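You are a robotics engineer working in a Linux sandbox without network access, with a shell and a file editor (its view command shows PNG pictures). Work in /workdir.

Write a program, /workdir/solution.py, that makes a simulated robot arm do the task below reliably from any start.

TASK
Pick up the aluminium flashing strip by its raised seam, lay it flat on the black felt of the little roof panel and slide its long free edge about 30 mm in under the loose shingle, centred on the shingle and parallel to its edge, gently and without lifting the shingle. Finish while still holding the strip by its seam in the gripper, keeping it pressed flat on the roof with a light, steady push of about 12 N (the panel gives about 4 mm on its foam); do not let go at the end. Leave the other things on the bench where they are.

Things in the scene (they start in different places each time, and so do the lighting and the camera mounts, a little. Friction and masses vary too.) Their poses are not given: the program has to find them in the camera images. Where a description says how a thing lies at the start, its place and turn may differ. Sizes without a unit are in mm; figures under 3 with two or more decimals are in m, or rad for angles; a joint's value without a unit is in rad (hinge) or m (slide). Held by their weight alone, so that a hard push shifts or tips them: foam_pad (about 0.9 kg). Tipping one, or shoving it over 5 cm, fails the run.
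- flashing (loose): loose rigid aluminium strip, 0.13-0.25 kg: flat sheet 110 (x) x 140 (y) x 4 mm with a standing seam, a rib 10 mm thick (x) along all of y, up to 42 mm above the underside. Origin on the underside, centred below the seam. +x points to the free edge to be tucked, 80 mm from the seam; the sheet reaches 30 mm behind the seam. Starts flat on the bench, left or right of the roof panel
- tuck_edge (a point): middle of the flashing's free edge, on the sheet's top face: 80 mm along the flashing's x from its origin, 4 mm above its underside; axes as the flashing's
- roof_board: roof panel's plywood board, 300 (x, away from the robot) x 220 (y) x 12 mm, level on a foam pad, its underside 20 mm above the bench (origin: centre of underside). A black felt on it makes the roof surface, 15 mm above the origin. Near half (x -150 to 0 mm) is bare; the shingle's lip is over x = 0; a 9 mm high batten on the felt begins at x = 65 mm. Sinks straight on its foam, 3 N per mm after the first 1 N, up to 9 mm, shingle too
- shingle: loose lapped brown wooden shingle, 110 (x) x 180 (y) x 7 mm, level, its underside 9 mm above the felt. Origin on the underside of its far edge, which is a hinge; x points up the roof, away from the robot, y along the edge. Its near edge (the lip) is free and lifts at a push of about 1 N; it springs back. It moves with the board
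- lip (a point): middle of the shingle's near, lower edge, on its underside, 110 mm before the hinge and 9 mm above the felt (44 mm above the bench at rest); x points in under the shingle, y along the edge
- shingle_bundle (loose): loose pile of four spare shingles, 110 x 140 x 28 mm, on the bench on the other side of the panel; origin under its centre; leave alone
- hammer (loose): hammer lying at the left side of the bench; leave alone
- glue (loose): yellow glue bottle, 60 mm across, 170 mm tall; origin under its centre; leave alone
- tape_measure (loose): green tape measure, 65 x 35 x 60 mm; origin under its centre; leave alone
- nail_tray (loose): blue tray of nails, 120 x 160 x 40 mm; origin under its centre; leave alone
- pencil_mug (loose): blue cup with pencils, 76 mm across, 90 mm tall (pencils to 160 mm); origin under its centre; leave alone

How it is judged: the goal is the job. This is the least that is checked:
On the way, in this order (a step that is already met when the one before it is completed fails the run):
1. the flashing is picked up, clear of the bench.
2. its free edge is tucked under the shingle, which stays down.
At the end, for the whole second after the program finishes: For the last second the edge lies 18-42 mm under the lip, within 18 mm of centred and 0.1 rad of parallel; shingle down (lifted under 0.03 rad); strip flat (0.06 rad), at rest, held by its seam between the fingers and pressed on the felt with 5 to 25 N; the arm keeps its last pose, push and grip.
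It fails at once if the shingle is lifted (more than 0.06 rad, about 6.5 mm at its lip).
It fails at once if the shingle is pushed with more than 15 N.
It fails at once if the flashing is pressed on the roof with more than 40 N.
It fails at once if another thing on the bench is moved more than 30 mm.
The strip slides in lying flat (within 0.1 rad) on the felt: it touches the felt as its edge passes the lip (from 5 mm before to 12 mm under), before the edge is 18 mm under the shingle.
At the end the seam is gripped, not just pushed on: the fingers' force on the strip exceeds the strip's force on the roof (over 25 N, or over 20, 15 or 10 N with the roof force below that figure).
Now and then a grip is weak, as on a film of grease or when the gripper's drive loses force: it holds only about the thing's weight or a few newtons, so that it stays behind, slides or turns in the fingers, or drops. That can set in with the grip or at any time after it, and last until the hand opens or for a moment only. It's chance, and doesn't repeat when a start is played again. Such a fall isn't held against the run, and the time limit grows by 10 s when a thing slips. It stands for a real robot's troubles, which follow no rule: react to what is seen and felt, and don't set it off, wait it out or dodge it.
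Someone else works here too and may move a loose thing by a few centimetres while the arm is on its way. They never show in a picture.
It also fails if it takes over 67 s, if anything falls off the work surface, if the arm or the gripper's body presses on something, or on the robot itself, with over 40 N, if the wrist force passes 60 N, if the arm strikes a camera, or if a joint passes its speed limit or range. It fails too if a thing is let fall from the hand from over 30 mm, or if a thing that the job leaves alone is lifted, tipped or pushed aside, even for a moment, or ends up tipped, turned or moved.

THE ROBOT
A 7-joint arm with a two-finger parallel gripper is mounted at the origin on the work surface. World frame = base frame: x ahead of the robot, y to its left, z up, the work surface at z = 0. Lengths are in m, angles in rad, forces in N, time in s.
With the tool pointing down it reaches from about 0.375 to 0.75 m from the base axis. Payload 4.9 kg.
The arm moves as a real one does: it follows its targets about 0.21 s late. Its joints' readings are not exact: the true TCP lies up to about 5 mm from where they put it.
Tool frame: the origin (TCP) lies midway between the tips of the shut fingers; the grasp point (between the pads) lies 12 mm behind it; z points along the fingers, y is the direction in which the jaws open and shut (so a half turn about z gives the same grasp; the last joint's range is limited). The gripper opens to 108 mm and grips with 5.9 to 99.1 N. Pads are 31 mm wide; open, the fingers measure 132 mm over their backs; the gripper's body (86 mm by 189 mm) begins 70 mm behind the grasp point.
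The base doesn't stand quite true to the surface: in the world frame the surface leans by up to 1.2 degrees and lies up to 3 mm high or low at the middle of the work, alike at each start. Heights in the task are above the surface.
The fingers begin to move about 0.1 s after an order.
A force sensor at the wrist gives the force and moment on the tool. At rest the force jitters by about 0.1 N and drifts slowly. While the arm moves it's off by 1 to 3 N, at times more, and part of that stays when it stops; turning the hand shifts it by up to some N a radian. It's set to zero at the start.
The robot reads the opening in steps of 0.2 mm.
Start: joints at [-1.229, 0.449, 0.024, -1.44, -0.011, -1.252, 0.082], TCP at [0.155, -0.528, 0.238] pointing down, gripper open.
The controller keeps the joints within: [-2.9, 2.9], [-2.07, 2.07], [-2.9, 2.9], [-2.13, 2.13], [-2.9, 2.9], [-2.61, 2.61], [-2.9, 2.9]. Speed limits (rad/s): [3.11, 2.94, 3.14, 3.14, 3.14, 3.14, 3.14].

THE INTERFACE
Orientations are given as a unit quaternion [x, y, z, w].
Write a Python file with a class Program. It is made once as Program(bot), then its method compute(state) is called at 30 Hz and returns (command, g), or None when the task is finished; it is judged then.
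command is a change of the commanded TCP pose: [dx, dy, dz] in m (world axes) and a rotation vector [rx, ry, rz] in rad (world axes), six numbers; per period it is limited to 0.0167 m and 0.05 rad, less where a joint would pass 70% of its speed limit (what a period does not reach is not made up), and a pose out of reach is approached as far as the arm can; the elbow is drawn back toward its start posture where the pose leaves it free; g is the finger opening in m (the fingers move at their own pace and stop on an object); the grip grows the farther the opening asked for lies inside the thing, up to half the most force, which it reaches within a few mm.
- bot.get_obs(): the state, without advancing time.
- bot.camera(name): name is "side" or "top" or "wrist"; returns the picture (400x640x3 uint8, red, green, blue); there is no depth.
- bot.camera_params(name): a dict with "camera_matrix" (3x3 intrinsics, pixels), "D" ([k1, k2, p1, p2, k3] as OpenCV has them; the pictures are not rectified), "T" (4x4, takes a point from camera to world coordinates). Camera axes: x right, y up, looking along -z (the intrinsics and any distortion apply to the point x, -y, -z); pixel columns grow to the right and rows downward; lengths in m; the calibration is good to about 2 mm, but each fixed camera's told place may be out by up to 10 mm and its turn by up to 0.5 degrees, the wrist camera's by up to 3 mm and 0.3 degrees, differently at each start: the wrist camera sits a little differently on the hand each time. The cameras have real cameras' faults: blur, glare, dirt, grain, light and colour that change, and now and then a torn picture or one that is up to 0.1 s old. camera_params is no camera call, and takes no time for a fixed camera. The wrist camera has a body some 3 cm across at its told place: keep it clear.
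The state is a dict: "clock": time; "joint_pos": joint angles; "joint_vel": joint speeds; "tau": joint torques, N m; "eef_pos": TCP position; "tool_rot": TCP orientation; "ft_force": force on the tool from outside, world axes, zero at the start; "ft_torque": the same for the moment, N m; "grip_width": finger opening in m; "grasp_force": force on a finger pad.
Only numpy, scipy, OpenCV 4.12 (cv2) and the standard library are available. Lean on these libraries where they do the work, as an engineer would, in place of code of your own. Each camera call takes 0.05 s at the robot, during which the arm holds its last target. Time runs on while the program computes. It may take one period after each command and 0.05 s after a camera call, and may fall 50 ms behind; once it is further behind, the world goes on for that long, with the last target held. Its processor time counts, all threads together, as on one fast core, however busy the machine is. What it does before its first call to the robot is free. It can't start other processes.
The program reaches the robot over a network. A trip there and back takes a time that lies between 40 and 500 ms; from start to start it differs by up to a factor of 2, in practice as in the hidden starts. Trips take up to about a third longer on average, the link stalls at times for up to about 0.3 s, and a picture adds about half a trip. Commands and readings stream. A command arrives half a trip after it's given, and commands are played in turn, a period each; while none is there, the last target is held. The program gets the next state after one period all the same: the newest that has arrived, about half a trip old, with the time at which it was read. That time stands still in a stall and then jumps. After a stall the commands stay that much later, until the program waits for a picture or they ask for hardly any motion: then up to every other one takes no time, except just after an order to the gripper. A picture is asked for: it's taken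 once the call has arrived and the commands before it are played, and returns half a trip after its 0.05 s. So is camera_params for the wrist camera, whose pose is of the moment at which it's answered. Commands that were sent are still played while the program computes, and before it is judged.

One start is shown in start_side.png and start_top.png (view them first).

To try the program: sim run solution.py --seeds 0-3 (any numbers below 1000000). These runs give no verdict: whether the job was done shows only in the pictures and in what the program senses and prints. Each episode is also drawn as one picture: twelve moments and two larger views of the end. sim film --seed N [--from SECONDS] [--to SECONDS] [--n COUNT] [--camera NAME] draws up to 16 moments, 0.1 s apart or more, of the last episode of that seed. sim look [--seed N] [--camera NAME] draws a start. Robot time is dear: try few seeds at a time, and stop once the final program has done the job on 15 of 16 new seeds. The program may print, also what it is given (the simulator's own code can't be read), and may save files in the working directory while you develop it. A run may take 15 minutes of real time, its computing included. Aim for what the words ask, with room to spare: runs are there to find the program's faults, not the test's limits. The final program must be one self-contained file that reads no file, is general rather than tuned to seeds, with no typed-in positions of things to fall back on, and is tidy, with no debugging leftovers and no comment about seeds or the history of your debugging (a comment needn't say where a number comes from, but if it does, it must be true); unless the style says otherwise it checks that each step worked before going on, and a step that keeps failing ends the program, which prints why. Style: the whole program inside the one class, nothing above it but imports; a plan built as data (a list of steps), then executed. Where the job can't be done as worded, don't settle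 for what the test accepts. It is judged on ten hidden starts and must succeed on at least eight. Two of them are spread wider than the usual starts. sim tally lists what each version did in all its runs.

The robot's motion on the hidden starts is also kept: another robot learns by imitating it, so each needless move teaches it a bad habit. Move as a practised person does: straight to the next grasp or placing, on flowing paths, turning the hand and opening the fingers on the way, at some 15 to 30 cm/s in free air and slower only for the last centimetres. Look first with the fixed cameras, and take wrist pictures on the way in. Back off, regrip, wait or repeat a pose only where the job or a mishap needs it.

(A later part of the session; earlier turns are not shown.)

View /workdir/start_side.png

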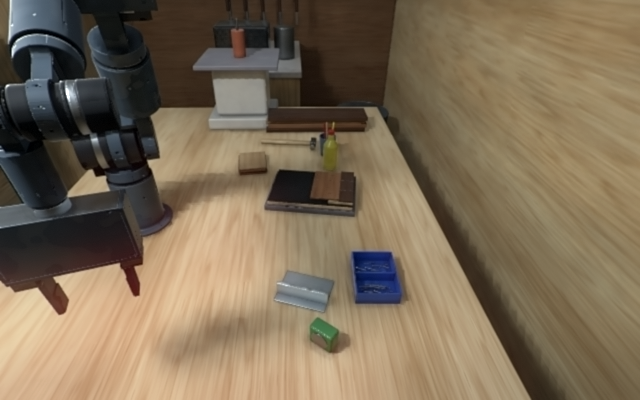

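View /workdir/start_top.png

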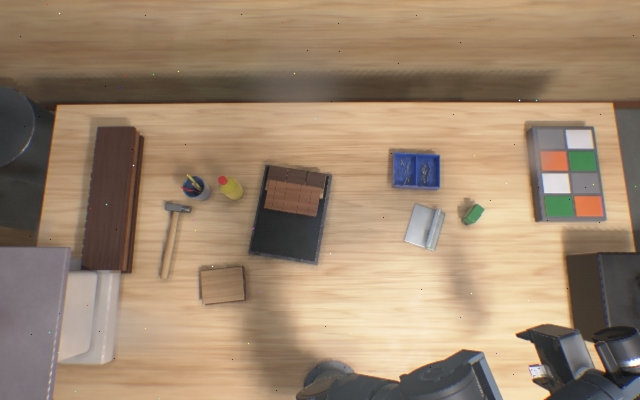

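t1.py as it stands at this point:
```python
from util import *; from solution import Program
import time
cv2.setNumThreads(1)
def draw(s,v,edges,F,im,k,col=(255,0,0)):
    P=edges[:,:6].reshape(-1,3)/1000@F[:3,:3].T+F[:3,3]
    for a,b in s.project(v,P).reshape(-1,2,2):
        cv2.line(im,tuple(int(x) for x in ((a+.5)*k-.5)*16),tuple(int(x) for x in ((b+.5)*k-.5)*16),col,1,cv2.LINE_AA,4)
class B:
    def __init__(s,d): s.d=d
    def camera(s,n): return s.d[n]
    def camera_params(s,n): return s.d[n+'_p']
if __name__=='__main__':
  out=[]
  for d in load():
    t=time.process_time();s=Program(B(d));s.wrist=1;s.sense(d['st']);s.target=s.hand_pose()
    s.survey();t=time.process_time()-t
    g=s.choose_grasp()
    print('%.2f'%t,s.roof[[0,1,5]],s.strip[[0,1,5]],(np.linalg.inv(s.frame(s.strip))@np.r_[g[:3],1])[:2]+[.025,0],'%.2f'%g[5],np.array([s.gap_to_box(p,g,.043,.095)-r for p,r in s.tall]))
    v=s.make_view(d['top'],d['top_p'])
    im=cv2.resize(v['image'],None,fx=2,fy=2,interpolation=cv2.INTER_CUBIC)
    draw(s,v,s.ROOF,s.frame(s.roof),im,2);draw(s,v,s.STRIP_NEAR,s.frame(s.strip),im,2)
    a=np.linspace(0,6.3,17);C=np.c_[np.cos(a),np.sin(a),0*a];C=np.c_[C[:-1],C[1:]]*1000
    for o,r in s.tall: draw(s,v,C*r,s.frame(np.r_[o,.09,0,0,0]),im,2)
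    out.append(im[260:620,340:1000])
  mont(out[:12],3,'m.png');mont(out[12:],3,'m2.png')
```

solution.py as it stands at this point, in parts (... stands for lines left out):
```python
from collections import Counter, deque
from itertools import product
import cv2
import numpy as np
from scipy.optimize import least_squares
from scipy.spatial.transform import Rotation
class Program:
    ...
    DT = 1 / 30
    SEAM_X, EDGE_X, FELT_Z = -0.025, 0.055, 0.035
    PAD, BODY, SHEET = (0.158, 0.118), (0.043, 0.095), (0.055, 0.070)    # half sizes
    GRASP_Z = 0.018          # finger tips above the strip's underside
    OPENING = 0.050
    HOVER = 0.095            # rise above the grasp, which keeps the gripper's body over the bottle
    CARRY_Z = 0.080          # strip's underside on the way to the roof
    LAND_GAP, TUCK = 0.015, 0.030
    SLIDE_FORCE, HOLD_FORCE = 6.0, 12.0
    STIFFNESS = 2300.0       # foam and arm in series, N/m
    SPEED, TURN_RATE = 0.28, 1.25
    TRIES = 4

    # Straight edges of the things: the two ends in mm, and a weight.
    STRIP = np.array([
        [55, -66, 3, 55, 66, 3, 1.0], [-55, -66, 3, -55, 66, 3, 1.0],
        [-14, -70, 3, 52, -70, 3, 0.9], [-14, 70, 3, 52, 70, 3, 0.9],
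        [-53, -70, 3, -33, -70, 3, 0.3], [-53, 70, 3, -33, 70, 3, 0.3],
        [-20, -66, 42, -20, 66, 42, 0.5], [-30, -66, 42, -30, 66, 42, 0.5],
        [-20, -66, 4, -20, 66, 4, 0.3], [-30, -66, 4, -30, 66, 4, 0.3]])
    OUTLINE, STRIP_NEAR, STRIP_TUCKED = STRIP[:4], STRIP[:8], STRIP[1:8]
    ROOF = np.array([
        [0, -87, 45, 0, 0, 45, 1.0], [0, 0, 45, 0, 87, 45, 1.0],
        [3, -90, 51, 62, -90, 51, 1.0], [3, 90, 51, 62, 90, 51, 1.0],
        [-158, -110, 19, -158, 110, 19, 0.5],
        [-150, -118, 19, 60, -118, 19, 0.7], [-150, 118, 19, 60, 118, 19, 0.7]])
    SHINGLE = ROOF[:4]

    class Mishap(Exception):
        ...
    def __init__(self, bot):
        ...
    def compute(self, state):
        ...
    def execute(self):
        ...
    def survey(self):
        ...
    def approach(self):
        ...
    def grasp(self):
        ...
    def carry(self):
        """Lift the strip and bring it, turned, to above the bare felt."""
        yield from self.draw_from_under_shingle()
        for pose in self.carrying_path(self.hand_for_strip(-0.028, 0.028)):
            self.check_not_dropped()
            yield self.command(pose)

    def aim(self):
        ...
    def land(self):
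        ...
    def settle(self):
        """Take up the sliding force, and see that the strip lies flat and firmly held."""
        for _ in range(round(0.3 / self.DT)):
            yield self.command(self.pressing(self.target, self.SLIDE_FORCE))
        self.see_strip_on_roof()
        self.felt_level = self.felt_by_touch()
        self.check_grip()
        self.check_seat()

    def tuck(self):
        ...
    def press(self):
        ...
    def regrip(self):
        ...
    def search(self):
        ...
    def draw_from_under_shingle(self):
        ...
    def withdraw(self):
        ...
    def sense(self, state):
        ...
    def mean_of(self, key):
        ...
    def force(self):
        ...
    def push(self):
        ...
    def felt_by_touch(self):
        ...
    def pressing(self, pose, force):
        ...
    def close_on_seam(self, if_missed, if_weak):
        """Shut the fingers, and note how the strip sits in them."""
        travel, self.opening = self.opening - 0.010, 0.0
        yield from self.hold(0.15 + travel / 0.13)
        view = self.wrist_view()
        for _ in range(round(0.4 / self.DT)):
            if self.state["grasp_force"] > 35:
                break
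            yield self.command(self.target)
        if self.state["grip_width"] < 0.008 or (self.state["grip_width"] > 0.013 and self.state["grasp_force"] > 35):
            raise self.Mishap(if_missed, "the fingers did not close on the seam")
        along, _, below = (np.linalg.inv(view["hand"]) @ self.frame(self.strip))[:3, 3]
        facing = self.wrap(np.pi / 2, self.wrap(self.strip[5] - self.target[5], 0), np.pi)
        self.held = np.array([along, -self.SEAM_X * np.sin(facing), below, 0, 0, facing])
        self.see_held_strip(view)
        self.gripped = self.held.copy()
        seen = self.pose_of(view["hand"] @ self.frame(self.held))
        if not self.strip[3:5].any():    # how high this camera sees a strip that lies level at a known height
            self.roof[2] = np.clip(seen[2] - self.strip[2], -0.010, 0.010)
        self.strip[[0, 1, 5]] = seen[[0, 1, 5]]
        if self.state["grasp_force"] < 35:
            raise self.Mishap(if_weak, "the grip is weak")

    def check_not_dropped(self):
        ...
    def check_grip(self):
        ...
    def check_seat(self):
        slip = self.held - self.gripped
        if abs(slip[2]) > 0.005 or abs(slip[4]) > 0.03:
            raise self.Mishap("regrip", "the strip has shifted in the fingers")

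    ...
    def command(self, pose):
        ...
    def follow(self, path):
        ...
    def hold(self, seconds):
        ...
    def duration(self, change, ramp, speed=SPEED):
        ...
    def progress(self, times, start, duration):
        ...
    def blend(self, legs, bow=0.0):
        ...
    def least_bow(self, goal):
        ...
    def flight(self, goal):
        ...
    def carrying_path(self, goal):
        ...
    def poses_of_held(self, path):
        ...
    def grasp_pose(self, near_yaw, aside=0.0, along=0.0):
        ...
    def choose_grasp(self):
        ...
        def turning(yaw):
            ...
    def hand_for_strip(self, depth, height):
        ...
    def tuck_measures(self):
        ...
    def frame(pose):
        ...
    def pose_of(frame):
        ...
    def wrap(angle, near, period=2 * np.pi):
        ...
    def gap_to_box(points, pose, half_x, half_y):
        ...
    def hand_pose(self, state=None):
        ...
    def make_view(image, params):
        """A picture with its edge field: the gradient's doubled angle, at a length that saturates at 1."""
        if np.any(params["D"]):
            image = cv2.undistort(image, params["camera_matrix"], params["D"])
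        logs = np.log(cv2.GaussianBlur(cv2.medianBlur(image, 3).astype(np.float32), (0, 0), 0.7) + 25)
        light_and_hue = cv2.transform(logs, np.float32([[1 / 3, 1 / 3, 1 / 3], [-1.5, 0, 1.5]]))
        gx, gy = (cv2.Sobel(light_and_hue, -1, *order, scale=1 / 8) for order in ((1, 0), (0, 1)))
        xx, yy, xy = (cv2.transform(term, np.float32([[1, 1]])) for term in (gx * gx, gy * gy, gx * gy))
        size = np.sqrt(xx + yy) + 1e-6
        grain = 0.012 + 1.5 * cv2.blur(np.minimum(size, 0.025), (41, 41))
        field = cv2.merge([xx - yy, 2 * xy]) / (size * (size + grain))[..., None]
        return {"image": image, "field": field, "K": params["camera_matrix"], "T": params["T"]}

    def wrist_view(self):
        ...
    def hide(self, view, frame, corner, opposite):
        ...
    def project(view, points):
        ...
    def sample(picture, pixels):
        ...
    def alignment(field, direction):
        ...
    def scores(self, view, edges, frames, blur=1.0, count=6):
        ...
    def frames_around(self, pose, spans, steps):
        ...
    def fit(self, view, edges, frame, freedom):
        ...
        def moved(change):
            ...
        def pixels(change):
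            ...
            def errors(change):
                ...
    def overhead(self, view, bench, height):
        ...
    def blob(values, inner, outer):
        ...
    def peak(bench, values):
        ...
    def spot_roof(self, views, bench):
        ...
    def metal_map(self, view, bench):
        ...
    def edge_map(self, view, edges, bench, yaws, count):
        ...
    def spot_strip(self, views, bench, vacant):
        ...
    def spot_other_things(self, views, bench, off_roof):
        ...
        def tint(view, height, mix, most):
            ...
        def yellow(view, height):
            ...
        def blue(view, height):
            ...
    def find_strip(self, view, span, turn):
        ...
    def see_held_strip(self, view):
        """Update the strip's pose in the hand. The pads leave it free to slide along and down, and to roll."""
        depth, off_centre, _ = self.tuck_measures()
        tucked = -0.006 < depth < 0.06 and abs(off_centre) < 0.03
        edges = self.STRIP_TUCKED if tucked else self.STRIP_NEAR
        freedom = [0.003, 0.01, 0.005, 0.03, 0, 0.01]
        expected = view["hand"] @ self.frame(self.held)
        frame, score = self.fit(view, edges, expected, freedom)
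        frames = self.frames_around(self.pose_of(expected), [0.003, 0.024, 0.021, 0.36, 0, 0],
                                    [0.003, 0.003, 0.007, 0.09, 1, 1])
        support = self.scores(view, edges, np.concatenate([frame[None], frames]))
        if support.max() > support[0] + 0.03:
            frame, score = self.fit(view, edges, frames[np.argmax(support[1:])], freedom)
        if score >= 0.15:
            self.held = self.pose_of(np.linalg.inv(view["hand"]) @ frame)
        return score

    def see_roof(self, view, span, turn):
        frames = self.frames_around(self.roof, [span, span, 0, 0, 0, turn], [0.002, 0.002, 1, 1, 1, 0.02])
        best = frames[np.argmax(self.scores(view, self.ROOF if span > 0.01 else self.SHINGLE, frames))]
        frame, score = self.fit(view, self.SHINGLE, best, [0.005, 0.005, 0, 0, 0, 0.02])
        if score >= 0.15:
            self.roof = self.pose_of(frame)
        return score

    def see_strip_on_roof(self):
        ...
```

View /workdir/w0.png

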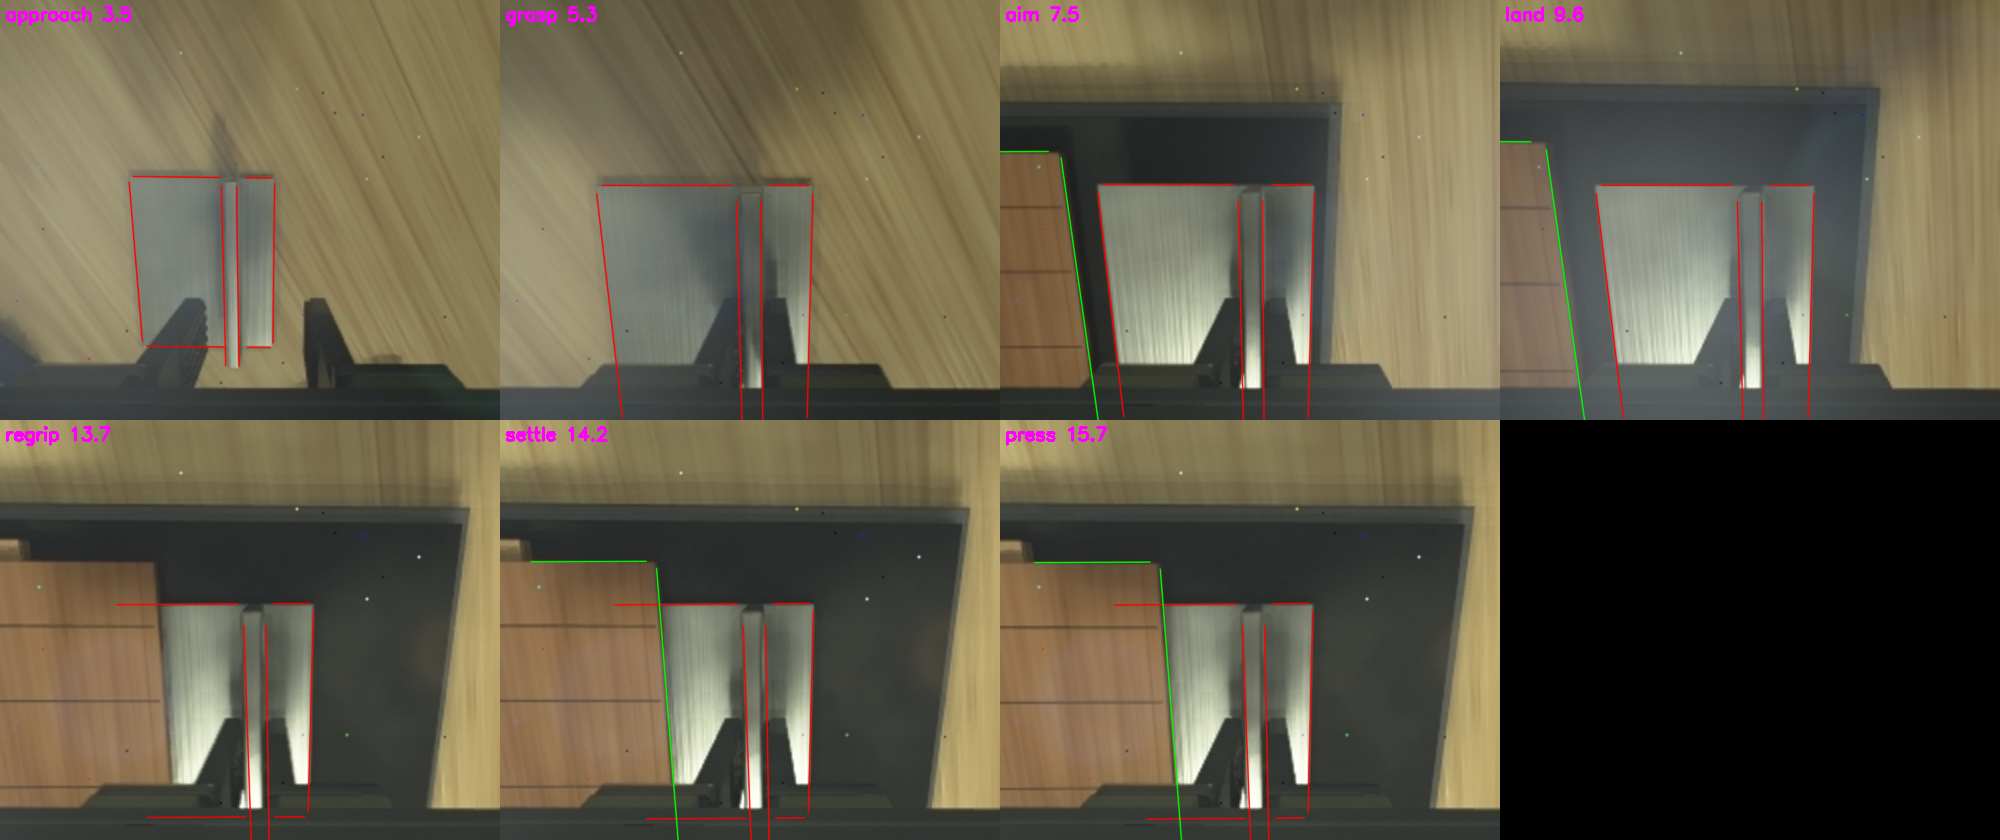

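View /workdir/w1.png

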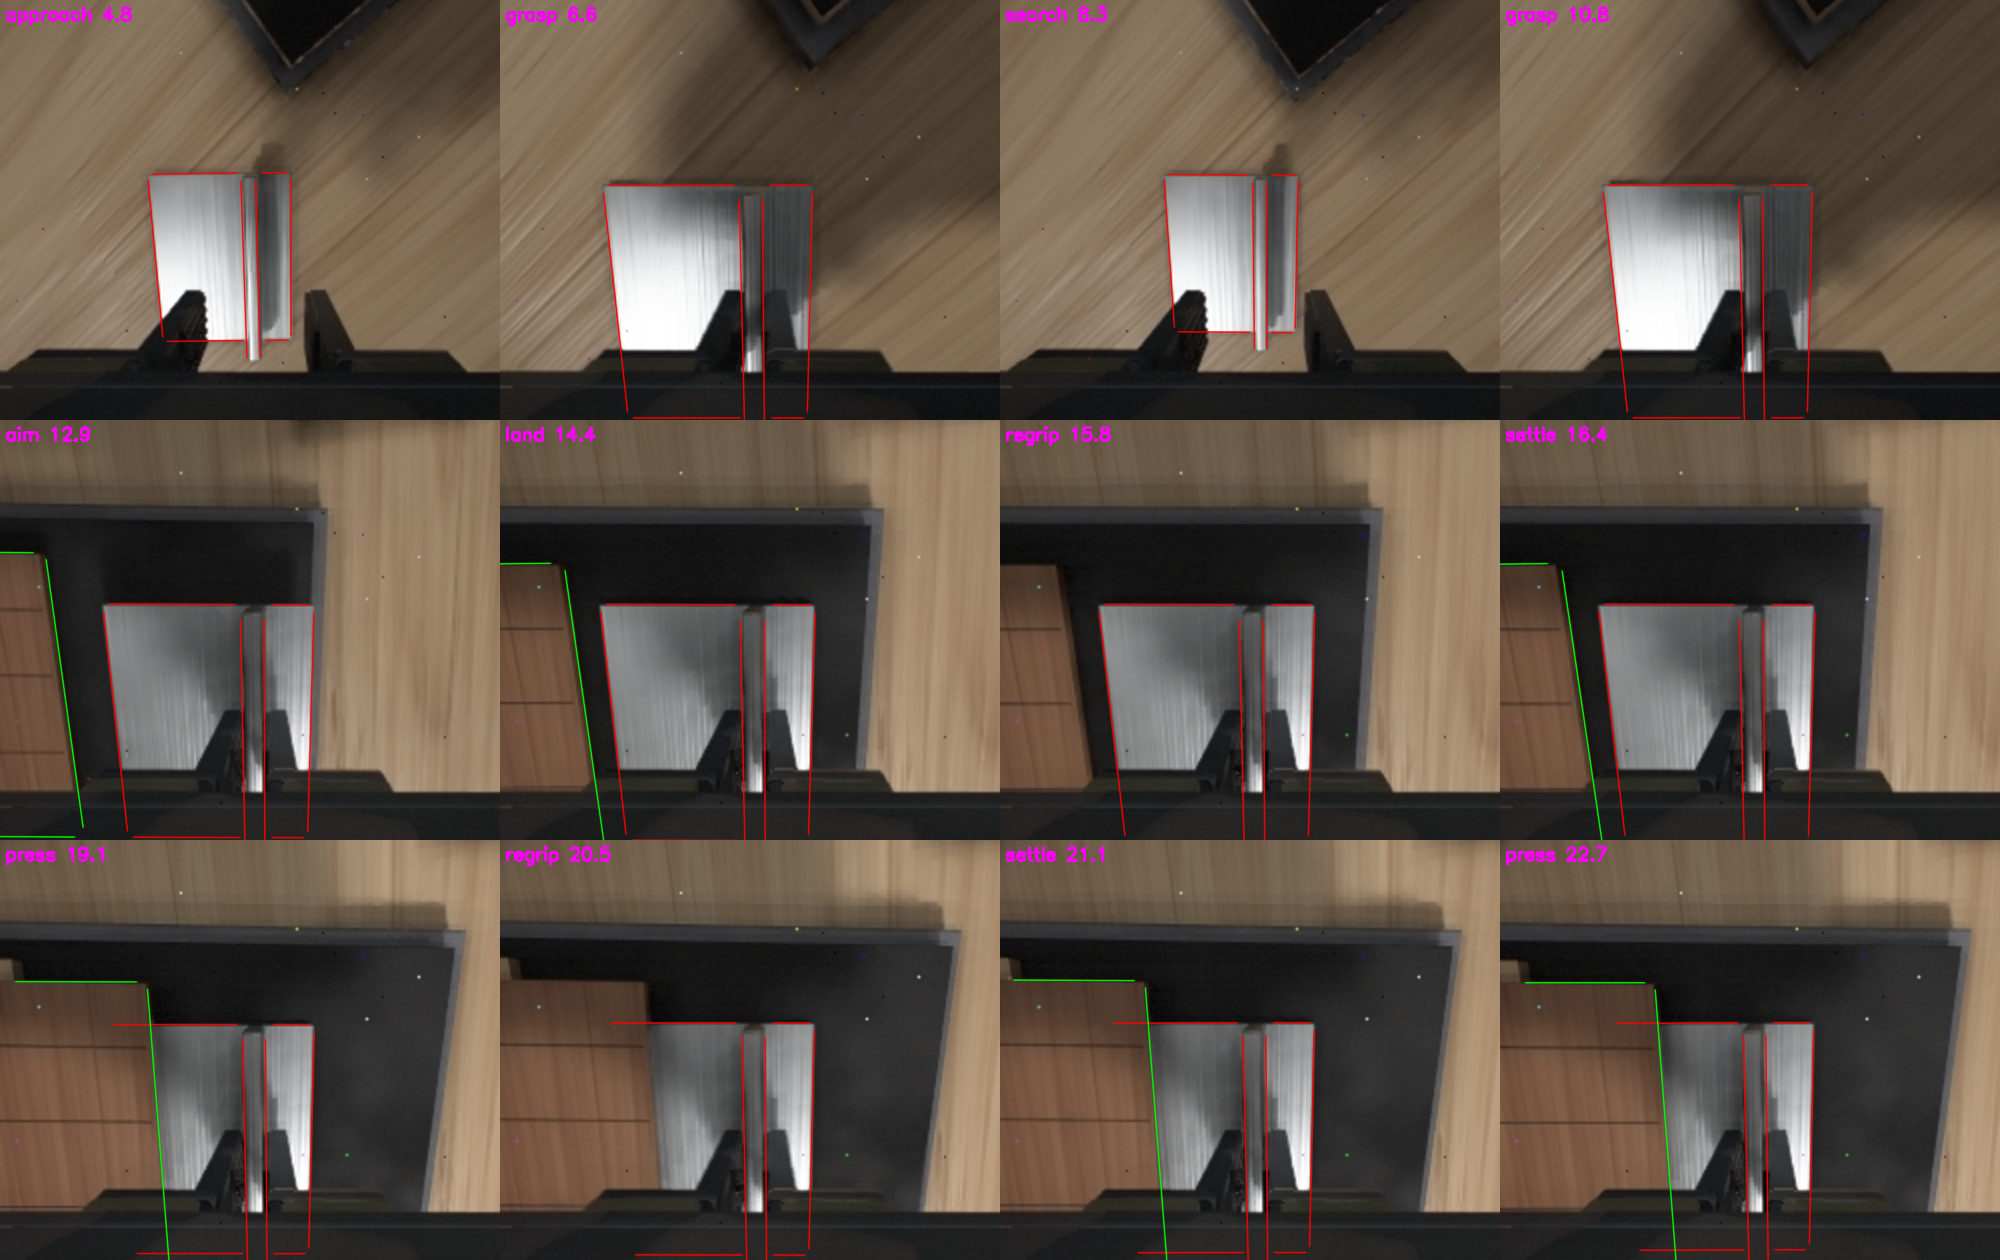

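```bash
cd /workdir; cat > ed.py <<'E'
class Ed:
    def __init__(s,f='solution.py'): s.f=f;s.s=open(f).read()
    def rep(s,a,b):
        assert a in s.s,a
        s.s=s.s.replace(a,b)
    def between(s,a,b,new):
        i=s.s.index(a);j=s.s.index(b,i);s.s=s.s[:i]+new+s.s[j:]
    def save(s): open(s.f,'w').write(s.s)
E
python3 - <<'E'
from ed import Ed
e=Ed()
e.between("        logs = np.log(","        xx, yy, xy",'''        smooth = cv2.GaussianBlur(cv2.medianBlur(image, 3).astype(np.float32), (0, 0), 0.7)
        level = cv2.blur(smooth, (11, 11)) + 25
        light_and_hue = np.float32([[1 / 3, 1 / 3, 1 / 3], [-1.5, 0, 1.5]])
        gx, gy = (cv2.transform(cv2.Sobel(smooth, -1, *order, scale=1 / 8) / level, light_and_hue)
                  for order in ((1, 0), (0, 1)))
''')
e.rep("[0, -87, 45, 0, 0, 45, 1.0], [0, 0, 45, 0, 87, 45, 1.0]","[0, -87, 47, 0, 0, 47, 1.0], [0, 0, 47, 0, 87, 47, 1.0]")
e.between("        depth, off_centre, _ = self.tuck_measures()\n        tucked","        if score >= 0.15:\n            self.held",'''        depth, off_centre, _ = self.tuck_measures()
        expected = view["hand"] @ self.frame(self.held)
        if -0.006 < depth < 0.06 and abs(off_centre) < 0.03:    # with the free edge hidden, height and roll do not show
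            frame, score = self.fit(view, self.STRIP_TUCKED, expected, [0.002, 0.01, 0, 0, 0, 0.005])
        else:
            freedom = [0.003, 0.01, 0.005, 0.03, 0, 0.01]
            frame, score = self.fit(view, self.STRIP_NEAR, expected, freedom)
            frames = self.frames_around(self.pose_of(expected), [0.003, 0.024, 0.021, 0.36, 0, 0],
                                        [0.003, 0.003, 0.007, 0.09, 1, 1])
            support = self.scores(view, self.STRIP_NEAR, np.concatenate([frame[None], frames]))
            if support.max() > support[0] + 0.03:
                frame, score = self.fit(view, self.STRIP_NEAR, frames[np.argmax(support[1:])], freedom)
''')
e.rep('''        for pose in self.carrying_path(self.hand_for_strip(-0.028, 0.028)):
''','''        start = self.target[2]
        for pose in self.carrying_path(self.hand_for_strip(-0.028, 0.028)):
            if self.state["grasp_force"] < self.FIRM_GRIP and self.target[2] < start + 0.015:
                raise self.Mishap("grasp again", "the grip went weak before the strip was up")
''')
e.rep("    STIFFNESS =","    FIRM_GRIP = 35.0\n    STIFFNESS =")
e.rep('] > 35','] > self.FIRM_GRIP');e.rep('] < 35','] < self.FIRM_GRIP');e.rep('") < 30:','") < self.FIRM_GRIP:')
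e.rep("0.15 + travel / 0.13","0.2 + travel / 0.13")
e.rep("abs(slip[2]) > 0.005","abs(slip[2]) > 0.006")
e.rep("round(0.3 / self.DT)","round(0.2 / self.DT)")
e.save()
E
sed -i 's/for p,r in s.tall\]))/for p,r in s.tall]))/' t1.py; OMP_NUM_THREADS=1 python3 t1.py | cut -c1-60; cat solution.py devtail.py > dev.py; sim run dev.py --seeds 6-13 | grep -v drawn
```

```text
0.32 [ 0.5954  0.085  -0.1927] [ 0.582  -0.1847 -0.5101] [-0
0.30 [ 0.5896  0.0316 -0.1564] [ 0.4934 -0.2232 -0.5544] [0.
0.30 [0.5558 0.0341 0.0416] [ 0.557  -0.4075  1.7942] [0. 0.
0.31 [ 0.5849 -0.0066  0.1867] [ 0.4715 -0.4191  0.6882] [0.
0.30 [ 0.5356  0.0514 -0.0385] [ 0.6143  0.2762 -1.4341] [ 0
0.30 [ 0.5843 -0.0746 -0.1728] [ 0.4996 -0.3729  0.8774] [0.
0.30 [ 0.562  -0.0543 -0.1067] [ 0.4288 -0.3618  2.455 ] [ 0
0.30 [ 0.6057 -0.0431 -0.0838] [0.4045 0.2119 0.8151] [-0.  
0.31 [0.5498 0.0518 0.1211] [0.4435 0.3081 1.0798] [0. 0.] -
0.31 [0.4951 0.0036 0.1073] [ 0.5679  0.3836 -2.8307] [ 0.02
0.31 [ 0.5654  0.0668 -0.1418] [ 0.5085 -0.1987  2.1333] [0.
0.36 [ 0.4529 -0.0696 -0.1997] [ 0.3726  0.4151 -1.7964] [-0
0.33 [ 0.6191  0.0931 -0.0907] [ 0.4224 -0.1816  0.7497] [0.
0.33 [ 0.5395 -0.0347 -0.1319] [ 0.426  -0.2674 -0.8172] [-0
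0.32 [ 0.5435 -0.081   0.1453] [ 0.5718  0.3775 -1.7791] [-0
0.32 [ 0.5745 -0.0855 -0.1954] [ 0.4525  0.2864 -0.5985] [-0
0.32 [ 0.491  -0.0652 -0.0479] [0.4807 0.3069 0.9989] [-0.  
0.32 [ 0.513   0.0496 -0.0696] [ 0.5361 -0.188   1.2641] [0.
0.31 [ 0.6032 -0.0653 -0.1738] [ 0.5594  0.3102 -2.4046] [0.
0.32 [ 0.4784 -0.0513 -0.1681] [ 0.4462  0.3696 -2.156 ] [0.
0.32 [ 0.5713 -0.0563  0.0087] [0.5327 0.2324 0.4231] [-0.  
0.34 [ 0.5241  0.0393 -0.159 ] [0.5405 0.2789 2.8542] [0.   
0.33 [ 0.5185 -0.1012  0.0537] [0.5149 0.2188 2.8053] [0. 0.
0.34 [ 0.5221  0.1191 -0.1593] [ 0.5602 -0.3315  0.9705] [0.
seed 6: ran (15.3 s, 0.4 s of it while the program computed)
  peaks (forces smoothed over 0.04 s; joint_speed as a share of its limit): {'wrist_N': 11.99, 'joint_speed': 0.49}
  printed:
    find 0.59 [ 0.6256  0.2799  0.      0.      0.     -1.4091] shift [0.0126 0.0038] -0.001 [0.59 0.51]
    7.2 held 0.41 [ 0.0143 -0.0259 -0.0189  0.     -0.0021 -1.5717]
    9.5 held 0.45 [ 0.0143 -0.0258 -0.0178 -0.     -0.0024 -1.5703]
         roof 0.54 [ 0.5433  0.0544 -0.0001 -0.0294] [0.0077 0.003  0.0098] felt None
    10.9 held 0.47 [ 0.0142 -0.026  -0.0178 -0.     -0.0011 -1.5719]
         roof 0.50 [ 0.5436  0.0541  0.0024 -0.042 ] [ 0.0003 -0.0003 -0.0127] felt None
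    13.9 held 0.33 [ 0.0142 -0.0263 -0.0178 -0.     -0.0011 -1.5722]
         roof 0.47 [ 0.5446  0.0535  0.0006 -0.0398] [ 0.001  -0.0005  0.0022] felt 0.05775723655060009
    Done: the edge is 28.8 mm under the lip, 0.5 mm off centre, -0.002 rad off parallel, pressed with 11.1 N.
    /workdir/log/r1799223824.030.pkl
seed 7: ran (15.94 s, 0.39 s of it while the program computed)
  peaks (forces smoothed over 0.04 s; joint_speed as a share of its limit): {'wrist_N': 16.26, 'joint_speed': 0.41}
  printed:
    find 0.57 [ 0.4297 -0.3667  0.      0.      0.      2.4557] shift [ 0.0028 -0.0064] 0.001 [0.57 0.48]
    5.3 held 0.40 [-0.0001 -0.0239 -0.017  -0.      0.0057 -1.5713]
    9.7 held 0.42 [ 0.0004 -0.0239 -0.0142  0.      0.0076 -1.5703]
         roof 0.53 [ 0.5681 -0.0507  0.002  -0.0923] [0.0061 0.0036 0.0145] felt None
    11.7 held 0.45 [ 0.0003 -0.0243 -0.0136 -0.      0.0122 -1.5711]
         roof 0.47 [ 0.5694 -0.0522  0.0019 -0.0988] [ 0.0014 -0.0015 -0.0066] felt None
    14.6 held 0.31 [ 0.0003 -0.0244 -0.0136 -0.      0.0122 -1.5713]
         roof 0.45 [ 0.5686 -0.0523  0.0002 -0.1028] [-0.0008 -0.0001 -0.004 ] felt 0.053316436271381634
    Done: the edge is 30.5 mm under the lip, 0.4 mm off centre, 0.004 rad off parallel, pressed with 11.1 N.
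    /workdir/log/r1799223824.396.pkl
seed 8: ran (19.71 s, 0.39 s of it while the program computed)
  peaks (forces smoothed over 0.04 s; joint_speed as a share of its limit): {'wrist_N': 11.37, 'joint_speed': 0.58}; upsets: ['flashing was moved 16 mm at 5.2 s']
  printed:
    find 0.47 [ 0.5824  0.407   0.      0.      0.     -2.8381] shift [0.0144 0.0233] -0.009 [0.47 0.4 ]
    8.2 held 0.38 [-0.0008 -0.0242 -0.0213 -0.      0.0015 -1.5736]
    8.2 s, 'carry': the grip went weak before the strip was up; grasp again.
    9.9 held 0.37 [-0.0003 -0.0241 -0.0212 -0.      0.0056 -1.5757]
    13.8 held 0.43 [-0.0001 -0.0239 -0.0201  0.      0.0064 -1.5756]
         roof 0.53 [ 0.5007  0.0089 -0.0024  0.1247] [0.0057 0.0053 0.0171] felt None
    15.3 held 0.46 [-0.0002 -0.024  -0.0193  0.      0.0073 -1.5774]
         roof 0.46 [0.5002 0.0084 0.0005 0.1066] [-0.0005 -0.0005 -0.0181] felt None
    18.3 held 0.32 [-0.0003 -0.0242 -0.0193  0.      0.0073 -1.578 ]
         roof 0.45 [ 0.5018  0.0082 -0.0002  0.1143] [ 0.0016 -0.0002  0.0077] felt 0.05878120032334991
    Done: the edge is 28.7 mm under the lip, 0.1 mm off centre, -0.009 rad off parallel, pressed with 10.8 N.
    /workdir/log/r1799223827.154.pkl
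seed 9: ran (14.6 s, 0.4 s of it while the program computed)
  peaks (forces smoothed over 0.04 s; joint_speed as a share of its limit): {'wrist_N': 12.79, 'joint_speed': 0.2}; upsets: ['flashing was moved 22 mm at 4.5 s']
  printed:
    find 0.46 [0.4224 0.295  0.     0.     0.     1.0841] shift [-0.0211 -0.0131] 0.001 [0.46 0.35]
    7.0 held 0.37 [-0.001   0.0242 -0.0219  0.      0.0036  1.5729]
    9.2 held 0.43 [-0.0006  0.0238 -0.0216  0.     -0.0071  1.5716]
         roof 0.54 [ 0.5486  0.0431 -0.0031  0.1167] [-0.0009 -0.0085 -0.0006] felt None
    10.7 held 0.43 [-0.0006  0.024  -0.0213  0.     -0.0122  1.5723]
         roof 0.46 [ 0.5463  0.0452 -0.0016  0.1347] [-0.0023  0.0021  0.018 ] felt None
    13.2 held 0.32 [-0.0006  0.024  -0.0213  0.     -0.0122  1.5724]
         roof 0.43 [ 0.5461  0.0454 -0.0029  0.1307] [-0.0002  0.0002 -0.004 ] felt 0.058213300894961933
    Done: the edge is 30.0 mm under the lip, -0.1 mm off centre, 0.004 rad off parallel, pressed with 12.2 N.
    /workdir/log/r1799223823.715.pkl
seed 10: ran (15.16 s, 0.37 s of it while the program computed)
  peaks (forces smoothed over 0.04 s; joint_speed as a share of its limit): {'wrist_N': 11.09, 'joint_speed': 0.46}
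  printed:
    find 0.56 [ 0.5161 -0.2053  0.      0.      0.      2.1428] shift [ 0.0075 -0.0066] 0.010 [0.56 0.42]
    5.8 held 0.41 [-0.0008  0.0266 -0.0178 -0.     -0.0057  1.5725]
    8.9 held 0.44 [-0.0003  0.0266 -0.0171  0.     -0.0061  1.5687]
         roof 0.51 [ 0.575   0.0654  0.0013 -0.1434] [ 0.0096 -0.0013 -0.0016] felt None
    11.0 held 0.46 [-0.0001  0.0269 -0.0166 -0.     -0.0069  1.5705]
         roof 0.47 [ 0.577   0.0656 -0.0017 -0.1303] [0.002  0.0002 0.0131] felt None
    13.8 held 0.34 [-0.0001  0.0268 -0.0166 -0.     -0.0069  1.5702]
         roof 0.45 [ 0.5789  0.0652 -0.0031 -0.1323] [ 0.0019 -0.0005 -0.002 ] felt 0.053111256291248986
    Done: the edge is 28.0 mm under the lip, 0.2 mm off centre, 0.002 rad off parallel, pressed with 11.8 N.
    /workdir/log/r1799223833.261.pkl
seed 11: ran (15.9 s, 0.42 s of it while the program computed)
  peaks (forces smoothed over 0.04 s; joint_speed as a share of its limit): {'wrist_N': 12.88, 'joint_speed': 0.63}
  printed:
    find 0.60 [ 0.3867  0.4188  0.      0.      0.     -1.819 ] shift [0.0145 0.0035] -0.021 [0.6  0.48]
    7.3 held 0.39 [-0.0006 -0.0257 -0.0227 -0.      0.0087 -1.5755]
    10.4 held 0.39 [-0.0005 -0.0259 -0.0233 -0.      0.0038 -1.5695]
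         roof 0.50 [ 0.4712 -0.0757 -0.0039 -0.1834] [ 0.0184 -0.0061  0.0159] felt None
    11.7 held 0.44 [-0.0006 -0.0264 -0.0228 -0.      0.0006 -1.5734]
         roof 0.48 [ 0.4688 -0.0751 -0.0007 -0.1874] [-0.0024  0.0006 -0.0039] felt None
    14.5 held 0.31 [-0.0007 -0.0264 -0.0228 -0.      0.0006 -1.5731]
         roof 0.46 [ 0.4704 -0.0753 -0.0012 -0.1876] [ 0.0015 -0.0002 -0.0002] felt 0.06180370621163207
    Done: the edge is 29.1 mm under the lip, 0.3 mm off centre, 0.003 rad off parallel, pressed with 11.9 N.
    /workdir/log/r1799223834.276.pkl
seed 12: ran (13.92 s, 0.38 s of it while the program computed)
  peaks (forces smoothed over 0.04 s; joint_speed as a share of its limit): {'wrist_N': 10.31, 'joint_speed': 0.44}
  printed:
    find 0.56 [ 0.4317 -0.2829  0.      0.      0.     -0.8187] shift [ 0.0057 -0.0154] -0.001 [0.56 0.46]
    5.4 held 0.40 [ 0.0004  0.0258 -0.0145 -0.     -0.0024  1.5691]
    7.6 held 0.47 [ 0.001   0.0257 -0.0144  0.     -0.0023  1.5687]
         roof 0.53 [ 0.5472 -0.0453  0.0043 -0.109 ] [ 0.0077 -0.0107  0.0231] felt None
    9.7 held 0.48 [ 0.0012  0.0259 -0.0135 -0.     -0.0045  1.5691]
         roof 0.48 [ 0.5489 -0.046   0.0007 -0.1205] [ 0.0017 -0.0007 -0.0115] felt None
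    12.5 held 0.34 [ 0.0014  0.026  -0.0135 -0.     -0.0045  1.5686]
         roof 0.45 [ 0.5471 -0.0461  0.0005 -0.1207] [-0.0018 -0.0001 -0.0001] felt 0.053227775611244074
    Done: the edge is 31.4 mm under the lip, -0.1 mm off centre, -0.001 rad off parallel, pressed with 10.8 N.
    /workdir/log/r1799223833.696.pkl
seed 13: ran (13.72 s, 0.4 s of it while the program computed)
  peaks (forces smoothed over 0.04 s; joint_speed as a share of its limit): {'wrist_N': 11.38, 'joint_speed': 0.37}; upsets: ['flashing was moved 32 mm at 2.3 s']
  printed:
    find 0.64 [ 0.4019 -0.2211  0.      0.      0.      0.7515] shift [-0.0205 -0.0394] 0.003 [0.64 0.57]
    5.2 held 0.42 [-0.0014  0.0237 -0.0171 -0.     -0.0114  1.5708]
    7.8 held 0.45 [-0.001   0.0231 -0.0157  0.     -0.0129  1.5725]
         roof 0.55 [ 0.6143  0.0845  0.0015 -0.0908] [-0.0051 -0.0085 -0.0008] felt None
    9.5 held 0.45 [-0.0011  0.0233 -0.0152 -0.     -0.0107  1.5747]
         roof 0.48 [ 0.6141  0.084  -0.0001 -0.0867] [-0.0002 -0.0005  0.0041] felt None
    12.4 held 0.32 [-0.0011  0.0232 -0.0152 -0.     -0.0107  1.5757]
         roof 0.46 [ 0.6131  0.0837 -0.0007 -0.0801] [-0.001  -0.0004  0.0066] felt 0.05426772904200265
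    Done: the edge is 30.7 mm under the lip, 0.2 mm off centre, -0.006 rad off parallel, pressed with 11.6 N.
    /workdir/log/r1799223835.793.pkl
8 run
```

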